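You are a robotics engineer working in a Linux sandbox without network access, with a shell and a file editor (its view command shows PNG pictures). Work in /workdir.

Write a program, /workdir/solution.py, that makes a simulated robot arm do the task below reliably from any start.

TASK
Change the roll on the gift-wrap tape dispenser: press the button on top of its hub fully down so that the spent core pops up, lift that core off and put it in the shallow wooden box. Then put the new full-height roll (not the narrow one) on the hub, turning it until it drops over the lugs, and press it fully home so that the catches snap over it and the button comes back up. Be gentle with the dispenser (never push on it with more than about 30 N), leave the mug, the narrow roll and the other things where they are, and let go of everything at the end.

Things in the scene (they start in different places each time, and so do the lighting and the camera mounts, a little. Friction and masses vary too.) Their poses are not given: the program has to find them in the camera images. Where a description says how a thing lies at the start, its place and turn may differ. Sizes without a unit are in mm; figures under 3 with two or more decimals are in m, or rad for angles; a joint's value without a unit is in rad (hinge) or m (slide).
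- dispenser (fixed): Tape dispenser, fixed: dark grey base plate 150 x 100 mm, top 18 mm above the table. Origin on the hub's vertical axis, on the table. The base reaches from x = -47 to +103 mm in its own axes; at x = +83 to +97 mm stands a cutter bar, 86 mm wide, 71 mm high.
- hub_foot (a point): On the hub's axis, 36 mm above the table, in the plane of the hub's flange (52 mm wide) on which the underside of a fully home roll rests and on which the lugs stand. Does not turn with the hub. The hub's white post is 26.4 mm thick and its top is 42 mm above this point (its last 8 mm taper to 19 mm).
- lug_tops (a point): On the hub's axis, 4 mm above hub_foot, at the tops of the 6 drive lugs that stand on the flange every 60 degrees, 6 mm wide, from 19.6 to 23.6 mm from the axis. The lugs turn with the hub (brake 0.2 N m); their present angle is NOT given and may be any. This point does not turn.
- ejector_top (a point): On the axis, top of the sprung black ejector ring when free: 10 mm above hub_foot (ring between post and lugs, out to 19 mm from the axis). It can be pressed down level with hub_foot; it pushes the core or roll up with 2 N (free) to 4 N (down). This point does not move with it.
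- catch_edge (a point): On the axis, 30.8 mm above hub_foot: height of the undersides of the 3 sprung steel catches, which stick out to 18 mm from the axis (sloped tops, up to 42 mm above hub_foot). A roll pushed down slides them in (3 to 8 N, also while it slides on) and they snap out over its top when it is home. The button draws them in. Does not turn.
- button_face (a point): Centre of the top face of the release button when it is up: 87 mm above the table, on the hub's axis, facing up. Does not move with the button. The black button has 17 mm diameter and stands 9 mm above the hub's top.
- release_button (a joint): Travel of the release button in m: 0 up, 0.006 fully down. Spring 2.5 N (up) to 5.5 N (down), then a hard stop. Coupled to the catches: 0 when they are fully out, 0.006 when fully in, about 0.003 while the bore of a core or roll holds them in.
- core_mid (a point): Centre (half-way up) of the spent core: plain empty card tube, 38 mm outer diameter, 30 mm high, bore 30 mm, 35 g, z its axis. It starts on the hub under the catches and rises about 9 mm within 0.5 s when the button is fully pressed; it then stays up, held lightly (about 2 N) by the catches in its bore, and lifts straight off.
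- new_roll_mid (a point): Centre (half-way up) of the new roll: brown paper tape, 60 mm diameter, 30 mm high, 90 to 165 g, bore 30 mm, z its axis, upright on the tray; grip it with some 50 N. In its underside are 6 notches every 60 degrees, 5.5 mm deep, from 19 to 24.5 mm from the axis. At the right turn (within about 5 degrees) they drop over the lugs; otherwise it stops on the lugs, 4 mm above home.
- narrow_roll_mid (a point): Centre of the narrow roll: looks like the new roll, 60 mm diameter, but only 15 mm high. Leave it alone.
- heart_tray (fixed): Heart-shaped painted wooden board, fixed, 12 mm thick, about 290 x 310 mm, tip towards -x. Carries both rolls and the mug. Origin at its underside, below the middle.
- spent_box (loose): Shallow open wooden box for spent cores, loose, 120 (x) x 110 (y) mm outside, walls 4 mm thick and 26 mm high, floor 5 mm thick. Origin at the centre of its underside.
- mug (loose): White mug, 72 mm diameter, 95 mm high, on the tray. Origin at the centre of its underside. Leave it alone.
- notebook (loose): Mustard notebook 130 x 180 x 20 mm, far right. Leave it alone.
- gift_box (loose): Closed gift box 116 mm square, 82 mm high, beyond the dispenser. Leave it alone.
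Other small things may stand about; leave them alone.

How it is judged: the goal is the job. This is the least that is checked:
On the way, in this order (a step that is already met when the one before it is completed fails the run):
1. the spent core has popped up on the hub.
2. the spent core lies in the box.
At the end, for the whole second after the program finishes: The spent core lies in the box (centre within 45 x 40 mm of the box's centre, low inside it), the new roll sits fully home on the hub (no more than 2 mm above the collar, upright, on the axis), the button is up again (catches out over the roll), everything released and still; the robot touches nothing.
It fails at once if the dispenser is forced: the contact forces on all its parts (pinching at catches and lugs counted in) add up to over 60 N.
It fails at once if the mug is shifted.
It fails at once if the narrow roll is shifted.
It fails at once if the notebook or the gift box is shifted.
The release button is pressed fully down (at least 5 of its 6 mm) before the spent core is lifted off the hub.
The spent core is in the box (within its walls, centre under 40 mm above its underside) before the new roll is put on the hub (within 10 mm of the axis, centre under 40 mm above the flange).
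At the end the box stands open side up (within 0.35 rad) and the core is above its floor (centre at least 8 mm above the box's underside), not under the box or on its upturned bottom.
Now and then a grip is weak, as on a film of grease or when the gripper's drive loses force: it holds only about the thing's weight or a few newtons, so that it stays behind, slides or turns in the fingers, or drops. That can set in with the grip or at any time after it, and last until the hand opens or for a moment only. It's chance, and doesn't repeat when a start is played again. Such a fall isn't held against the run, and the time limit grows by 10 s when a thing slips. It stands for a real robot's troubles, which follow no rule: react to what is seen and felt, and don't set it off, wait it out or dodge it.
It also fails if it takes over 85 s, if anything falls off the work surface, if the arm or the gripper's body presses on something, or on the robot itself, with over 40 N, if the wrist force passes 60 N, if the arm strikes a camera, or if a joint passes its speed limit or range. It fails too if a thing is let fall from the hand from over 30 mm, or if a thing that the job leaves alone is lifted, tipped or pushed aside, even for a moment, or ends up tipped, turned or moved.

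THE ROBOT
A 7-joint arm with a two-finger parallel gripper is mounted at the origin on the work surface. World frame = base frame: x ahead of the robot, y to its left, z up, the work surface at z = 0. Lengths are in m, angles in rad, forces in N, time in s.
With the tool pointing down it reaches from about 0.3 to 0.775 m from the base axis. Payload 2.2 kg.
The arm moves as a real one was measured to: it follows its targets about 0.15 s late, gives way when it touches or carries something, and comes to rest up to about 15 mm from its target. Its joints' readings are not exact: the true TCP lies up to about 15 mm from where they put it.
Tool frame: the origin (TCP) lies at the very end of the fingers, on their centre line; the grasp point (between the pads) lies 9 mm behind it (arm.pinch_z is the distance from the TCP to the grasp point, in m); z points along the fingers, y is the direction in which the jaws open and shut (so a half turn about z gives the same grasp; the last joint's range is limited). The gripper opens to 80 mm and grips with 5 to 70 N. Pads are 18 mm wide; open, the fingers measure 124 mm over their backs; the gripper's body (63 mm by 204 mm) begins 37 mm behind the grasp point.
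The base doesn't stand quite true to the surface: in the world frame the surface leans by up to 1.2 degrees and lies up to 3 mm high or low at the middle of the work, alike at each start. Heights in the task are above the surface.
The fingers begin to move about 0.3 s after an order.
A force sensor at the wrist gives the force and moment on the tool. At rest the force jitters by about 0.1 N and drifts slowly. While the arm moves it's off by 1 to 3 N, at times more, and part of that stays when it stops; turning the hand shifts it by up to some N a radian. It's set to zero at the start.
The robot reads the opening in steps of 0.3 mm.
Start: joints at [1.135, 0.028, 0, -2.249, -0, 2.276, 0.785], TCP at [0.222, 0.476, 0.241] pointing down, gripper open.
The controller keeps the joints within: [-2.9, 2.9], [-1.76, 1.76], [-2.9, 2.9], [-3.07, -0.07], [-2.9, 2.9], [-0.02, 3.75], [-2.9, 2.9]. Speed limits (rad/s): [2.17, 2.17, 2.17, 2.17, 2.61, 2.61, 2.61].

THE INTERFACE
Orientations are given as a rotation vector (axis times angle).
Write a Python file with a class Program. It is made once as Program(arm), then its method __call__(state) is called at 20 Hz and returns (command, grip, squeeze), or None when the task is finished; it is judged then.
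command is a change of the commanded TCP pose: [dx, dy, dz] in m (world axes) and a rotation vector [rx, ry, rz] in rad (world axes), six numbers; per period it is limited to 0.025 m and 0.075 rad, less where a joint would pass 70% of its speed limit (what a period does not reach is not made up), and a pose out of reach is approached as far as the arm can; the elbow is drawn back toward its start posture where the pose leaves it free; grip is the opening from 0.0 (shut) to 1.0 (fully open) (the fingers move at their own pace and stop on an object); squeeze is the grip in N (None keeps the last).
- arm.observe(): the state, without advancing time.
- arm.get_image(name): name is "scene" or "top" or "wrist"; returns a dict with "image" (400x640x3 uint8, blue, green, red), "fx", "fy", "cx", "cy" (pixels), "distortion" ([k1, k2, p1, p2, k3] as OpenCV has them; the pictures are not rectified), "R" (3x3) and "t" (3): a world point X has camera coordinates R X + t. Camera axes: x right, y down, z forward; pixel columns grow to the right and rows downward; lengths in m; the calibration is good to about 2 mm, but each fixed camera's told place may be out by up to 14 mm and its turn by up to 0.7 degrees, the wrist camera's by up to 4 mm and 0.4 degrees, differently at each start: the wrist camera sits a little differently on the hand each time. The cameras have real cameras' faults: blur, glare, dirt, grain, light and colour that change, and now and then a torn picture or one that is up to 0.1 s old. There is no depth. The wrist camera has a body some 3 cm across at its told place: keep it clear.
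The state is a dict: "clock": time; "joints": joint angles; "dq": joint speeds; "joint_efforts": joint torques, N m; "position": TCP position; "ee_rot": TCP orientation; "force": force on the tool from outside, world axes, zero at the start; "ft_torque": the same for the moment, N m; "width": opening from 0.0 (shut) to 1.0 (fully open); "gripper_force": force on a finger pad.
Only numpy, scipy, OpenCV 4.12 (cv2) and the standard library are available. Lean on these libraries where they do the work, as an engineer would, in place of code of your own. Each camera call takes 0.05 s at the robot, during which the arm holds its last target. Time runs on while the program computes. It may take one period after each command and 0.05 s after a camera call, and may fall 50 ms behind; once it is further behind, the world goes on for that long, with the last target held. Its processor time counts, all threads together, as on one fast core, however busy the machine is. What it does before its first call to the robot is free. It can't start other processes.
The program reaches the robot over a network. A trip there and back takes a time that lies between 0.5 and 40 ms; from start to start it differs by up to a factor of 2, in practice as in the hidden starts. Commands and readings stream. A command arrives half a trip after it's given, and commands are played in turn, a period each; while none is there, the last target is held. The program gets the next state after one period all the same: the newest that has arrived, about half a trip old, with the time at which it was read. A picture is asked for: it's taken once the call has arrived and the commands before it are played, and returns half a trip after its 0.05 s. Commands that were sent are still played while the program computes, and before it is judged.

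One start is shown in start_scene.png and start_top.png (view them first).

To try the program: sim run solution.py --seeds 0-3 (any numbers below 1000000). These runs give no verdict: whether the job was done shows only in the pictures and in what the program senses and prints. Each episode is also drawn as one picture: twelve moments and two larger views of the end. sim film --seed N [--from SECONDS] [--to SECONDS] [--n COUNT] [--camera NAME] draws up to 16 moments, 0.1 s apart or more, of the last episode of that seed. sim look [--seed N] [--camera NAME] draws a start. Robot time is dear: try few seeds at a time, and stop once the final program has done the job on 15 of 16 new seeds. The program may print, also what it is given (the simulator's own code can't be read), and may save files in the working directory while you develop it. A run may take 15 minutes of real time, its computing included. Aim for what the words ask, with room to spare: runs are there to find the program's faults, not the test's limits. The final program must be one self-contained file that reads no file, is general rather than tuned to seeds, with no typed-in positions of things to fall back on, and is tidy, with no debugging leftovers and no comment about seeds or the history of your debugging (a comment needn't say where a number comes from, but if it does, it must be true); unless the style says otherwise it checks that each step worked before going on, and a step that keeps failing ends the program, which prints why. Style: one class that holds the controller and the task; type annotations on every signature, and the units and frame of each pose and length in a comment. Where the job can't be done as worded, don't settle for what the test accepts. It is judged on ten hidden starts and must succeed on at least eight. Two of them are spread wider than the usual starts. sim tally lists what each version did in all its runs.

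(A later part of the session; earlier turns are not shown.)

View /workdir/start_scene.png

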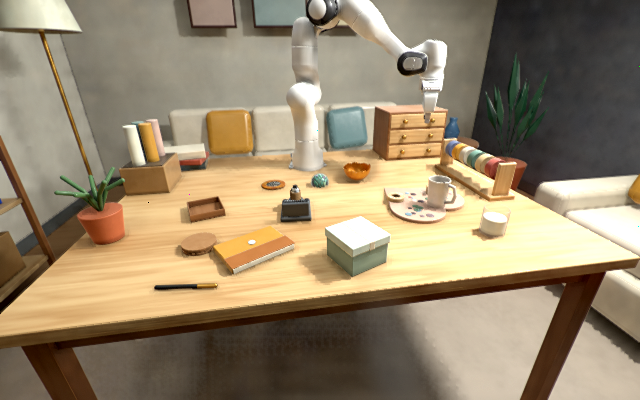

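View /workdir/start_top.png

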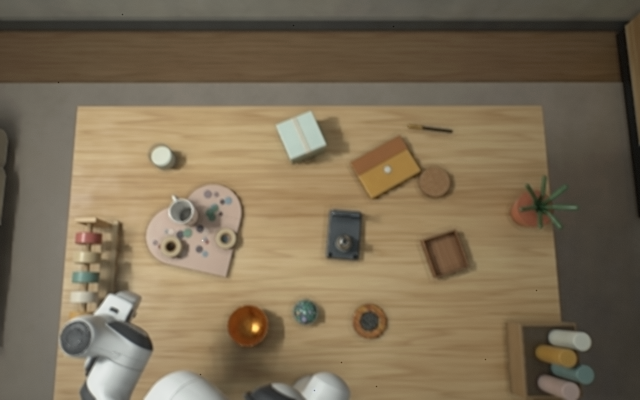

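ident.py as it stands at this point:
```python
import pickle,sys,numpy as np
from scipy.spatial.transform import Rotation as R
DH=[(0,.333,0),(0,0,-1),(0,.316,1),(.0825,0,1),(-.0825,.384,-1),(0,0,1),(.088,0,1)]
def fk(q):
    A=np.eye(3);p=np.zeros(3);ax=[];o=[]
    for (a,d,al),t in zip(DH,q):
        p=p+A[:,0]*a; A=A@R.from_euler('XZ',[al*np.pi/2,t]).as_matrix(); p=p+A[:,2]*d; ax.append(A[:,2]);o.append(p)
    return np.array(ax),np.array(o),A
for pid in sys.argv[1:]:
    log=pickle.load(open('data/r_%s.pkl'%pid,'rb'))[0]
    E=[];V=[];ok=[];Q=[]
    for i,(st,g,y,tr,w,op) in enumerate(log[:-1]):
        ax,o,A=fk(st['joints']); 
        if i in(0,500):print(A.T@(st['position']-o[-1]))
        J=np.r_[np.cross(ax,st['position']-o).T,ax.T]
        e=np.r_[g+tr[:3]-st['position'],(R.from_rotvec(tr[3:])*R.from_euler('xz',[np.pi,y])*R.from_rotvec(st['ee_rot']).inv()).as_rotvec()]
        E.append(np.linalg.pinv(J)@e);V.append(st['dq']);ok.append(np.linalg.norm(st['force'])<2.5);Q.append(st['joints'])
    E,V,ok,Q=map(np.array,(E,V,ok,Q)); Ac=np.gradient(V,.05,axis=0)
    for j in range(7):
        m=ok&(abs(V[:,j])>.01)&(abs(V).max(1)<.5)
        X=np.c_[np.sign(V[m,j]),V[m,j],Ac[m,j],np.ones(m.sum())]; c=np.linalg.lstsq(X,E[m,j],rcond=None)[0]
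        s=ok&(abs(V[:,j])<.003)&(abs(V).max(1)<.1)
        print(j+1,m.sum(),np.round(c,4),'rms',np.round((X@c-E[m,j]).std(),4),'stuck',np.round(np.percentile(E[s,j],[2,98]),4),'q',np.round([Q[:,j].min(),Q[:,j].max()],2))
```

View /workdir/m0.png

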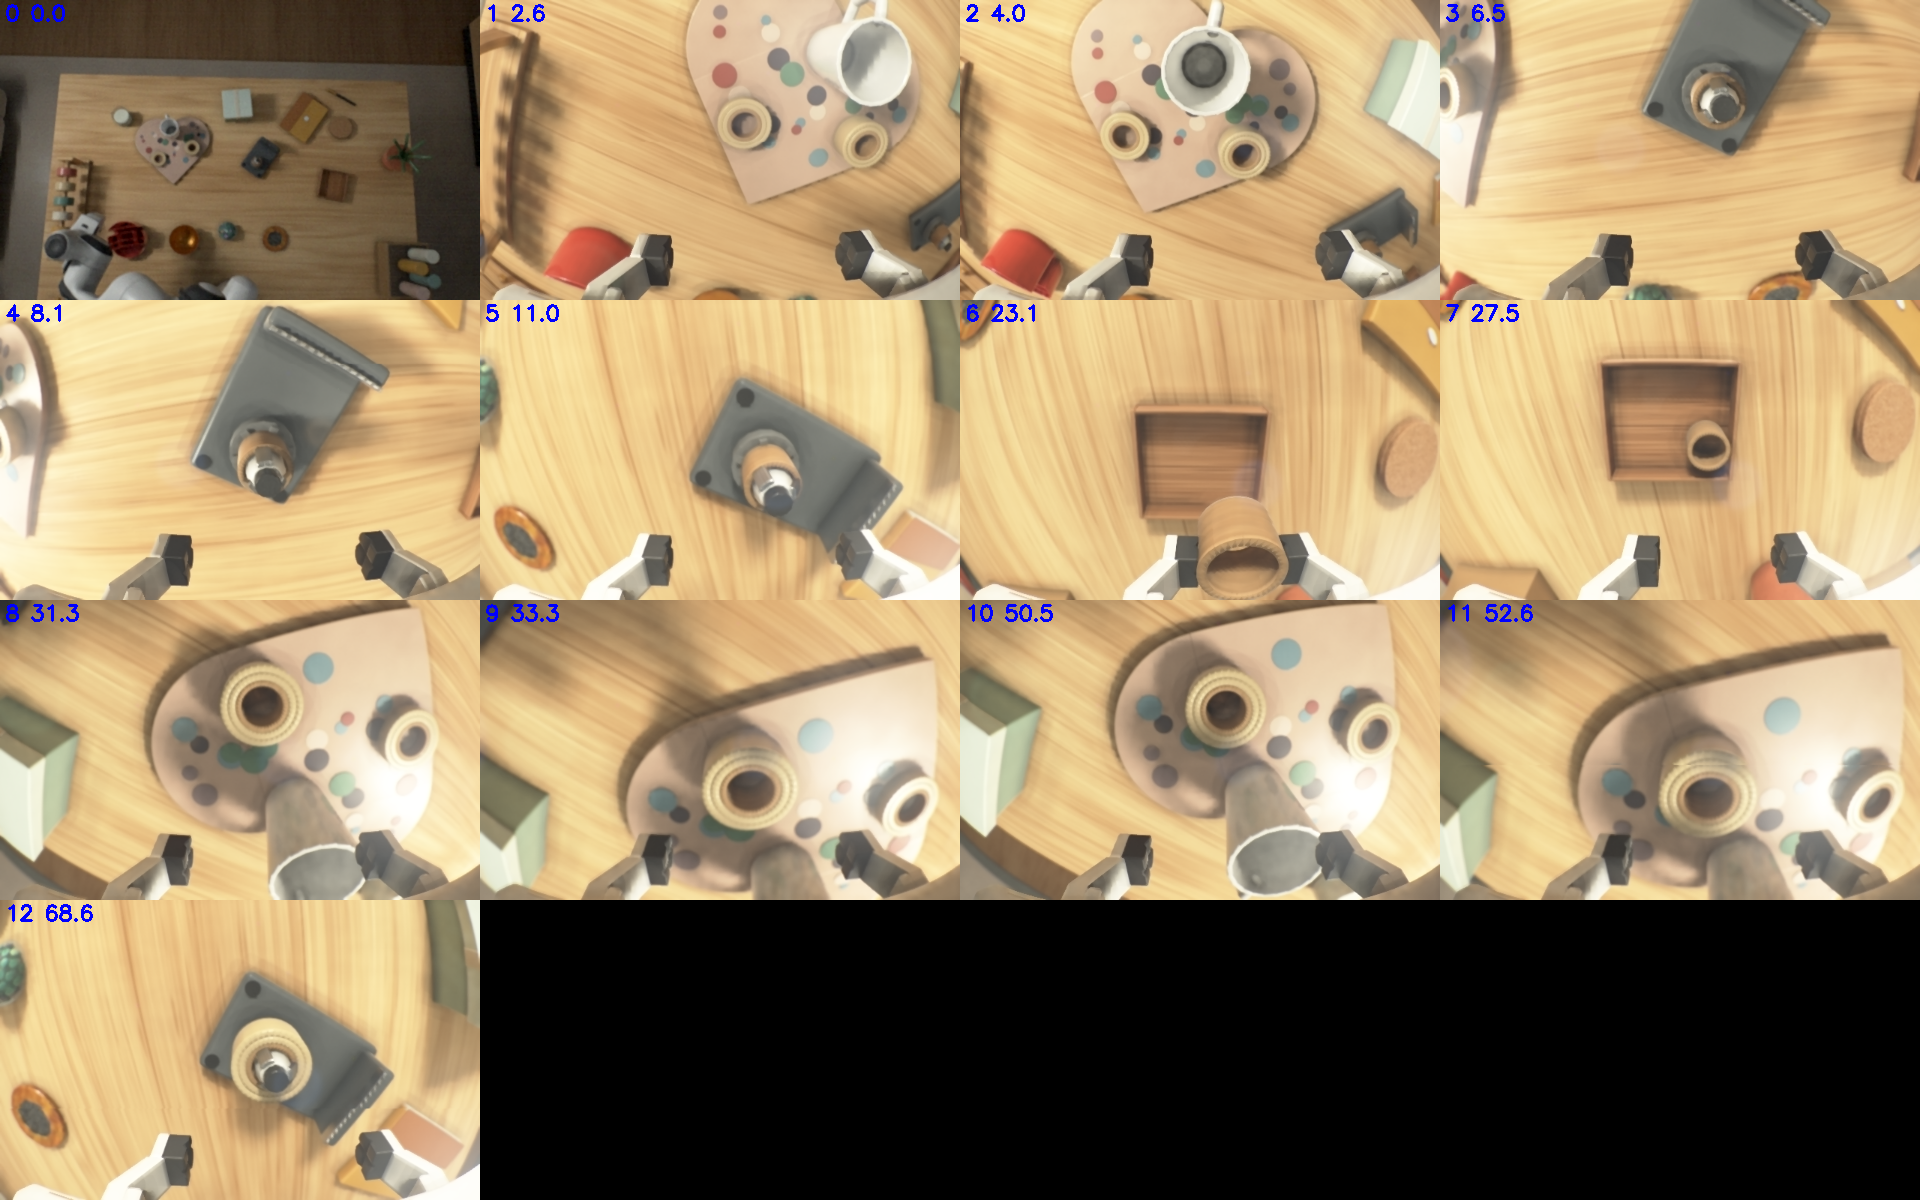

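```bash
cd /workdir; cat > armfit.py <<'E'
import sys; sys.argv=sys.argv[:1]
from ident import *
from scipy.optimize import least_squares
np.set_printoptions(precision=3,suppress=True,linewidth=200)
def JM(q):
    ax,o,A=fk(q); tcp=o[-1]+A[:,2]*.2192; J=np.r_[np.cross(ax,tcp-o).T,ax.T]
    pts=[(1,o[1]*.8+o[2]*.2,.65),(2,o[2]*.6+o[3]*.4-ax[2]*.04,3.2),(3,o[3]*.85+o[4]*.15,3.6),(4,o[4]-ax[4]*.11,1.2),(5,o[5]*.35+o[6]*.65,1.7),(6,o[6]+A[:,2]*.11,1.6)]
    M=np.zeros((7,7))
    for k,p,m in pts:
        Jv=np.cross(ax,p-o).T; Jv[:,k+1:]=0; M+=m*Jv.T@Jv
    return J,M,tcp,A
def down(y): return R.from_euler('xz',[np.pi,y])
def unpack(P):
    return dict(kq=P[:,0:7],kx=P[:,7],kr=P[:,8],dq=P[:,9:16],dx=P[:,16],dr=P[:,17],f=P[:,18:25],arm=P[:,25],delay=P[:,26],fl=P[:,27],ms=P[:,28])
def mats(p,J,M):
    a=J[:3].T@J[:3]; b=J[3:].T@J[3:]; I=np.eye(7); e=lambda x:x[:,None,None]
    return p['kq'][:,None]*I+e(p['kx'])*a+e(p['kr'])*b, p['dq'][:,None]*I+e(p['dx'])*a+e(p['dr'])*b, M*e(p['ms'])+e(p['arm'])*I
def sub(K,D,M,f,v,dq,ext,lam,h):
    Ai=np.linalg.inv(M+h*D+h*h*K); mv=lambda A,x:(A@x[...,None])[...,0]
    vf=mv(Ai,mv(M,v)+h*(mv(K,dq)+ext)); v=vf+h*mv(Ai,lam)
    for it in range(3):
        for j in range(7):
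            n=np.clip(lam[:,j]-v[:,j]/(h*Ai[:,j,j]),-f[:,j],f[:,j]); v+=h*Ai[:,:,j]*(n-lam[:,j])[:,None]; lam[:,j]=n
    return v
if __name__=='__main__':
    segs=[]
    for f,t0,t1 in(('r_5440',4.6,22),('r_5440',25,47),('r_5441',26,46.5),('p1_3179',4.3,19)):
        log=pickle.load(open('data/%s.pkl'%f,'rb'))[0]; S=[]
        for l in log[:-1]:
            st=l[0]
            if not t0<st['clock']<t1: continue
            p,r=(l[1]+l[3][:3],R.from_rotvec(l[3][3:])*down(l[2])) if f[0]=='r' else (l[1],R.from_rotvec(l[2]))
            q=st['joints'].copy()
            for k in range(3):
                J,M,tcp,A=JM(q); q+=np.linalg.pinv(J)@np.r_[p-tcp,(r*R.from_matrix(A).inv()).as_rotvec()]
            J,M,_,_=JM(st['joints']); F=st['force']*(np.linalg.norm(st['force'])>2.8 and abs(st['dq']).max()<.1)
            S.append((st['clock'],st['joints'],st['dq'],q,J,M,J[:3].T@F,abs(st['joint_efforts'])))
        segs.append(S)
    def res(P):
        p=unpack(P); n=len(P); out=[]
        for S in segs:
            T=np.array([s[0] for s in S]); QD=np.array([s[3] for s in S])
            # a command given after a picture is played later than its state's stamp
            TC=np.r_[T[1:]-.05,T[-1]]
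            q=np.tile(S[0][1],(n,1)); v=np.tile(S[0][2],(n,1)); lam=np.zeros((n,7))
            for i,s in enumerate(S[:-1]):
                K,D,M=mats(p,s[4],s[5]); m=int(round((T[i+1]-T[i])/.025)); h=(T[i+1]-T[i])/m
                for k in range(m):
                    t=T[i]+(k+1)*h-p['delay']; qd=np.array([np.interp(t,TC,QD[:,j]) for j in range(7)]).T
                    v=sub(K,D,M,p['f']+p['fl'][:,None]*s[7],v,qd-q,s[6],lam,h); q=q+h*v
                out.append((q-S[i+1][1])@s[4].T*[1e3,1e3,1e3,200,200,100])
        return np.concatenate(out,1)
    P0=np.array([40,30,50,25,35,25,10,600,15,4,6,5,5,3,2,1,37,2,.5,1,.5,1,.8,.8,.6,.1,.07,.01,1.])
    fun=lambda x:np.r_[res(P0*np.exp(x)[None])[0],3*x]
    def jac(x):
        r=res(P0*np.exp(x+np.r_[np.zeros((1,len(x))),.03*np.eye(len(x))])); return np.r_[((r[1:]-r[0])/.03).T,3*np.eye(len(x))]
    print(fun(P0*0)[:-29].reshape(-1,6).std(0))
    s=least_squares(fun,P0*0,jac,loss='soft_l1',max_nfev=25); P=P0*np.exp(s.x); np.save('data/P.npy',P)
    print(unpack(P[None]),s.fun[:-29].reshape(-1,6).std(0),np.median(abs(s.fun[:-29].reshape(-1,6)),0))
E
time OMP_NUM_THREADS=1 python3 armfit.py
```

```text
[3.54  5.384 3.452 2.754 2.444 4.603]
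{'kq': array([[320.168,  67.235,  85.299,   9.992,  34.076,  51.101,   1.605]]), 'kx': array([575.226]), 'kr': array([0.289]), 'dq': array([[23.837,  8.935,  6.603,  4.216,  3.063,  3.659,  0.781]]), 'dx': array([15.631]), 'dr': array([1.644]), 'f': array([[ 2.507,  1.323,  0.717,  0.617,  0.767,  1.598, 50.553]]), 'arm': array([0.278]), 'delay': array([0.143]), 'fl': array([0.004]), 'ms': array([1.079])} [ 1.607  1.52   1.656  2.154  1.767 60.34 ] [ 1.778  0.75   1.12   1.081  1.57  36.806]

real	2m39.748s
user	2m36.180s
sys	0m0.317s
```

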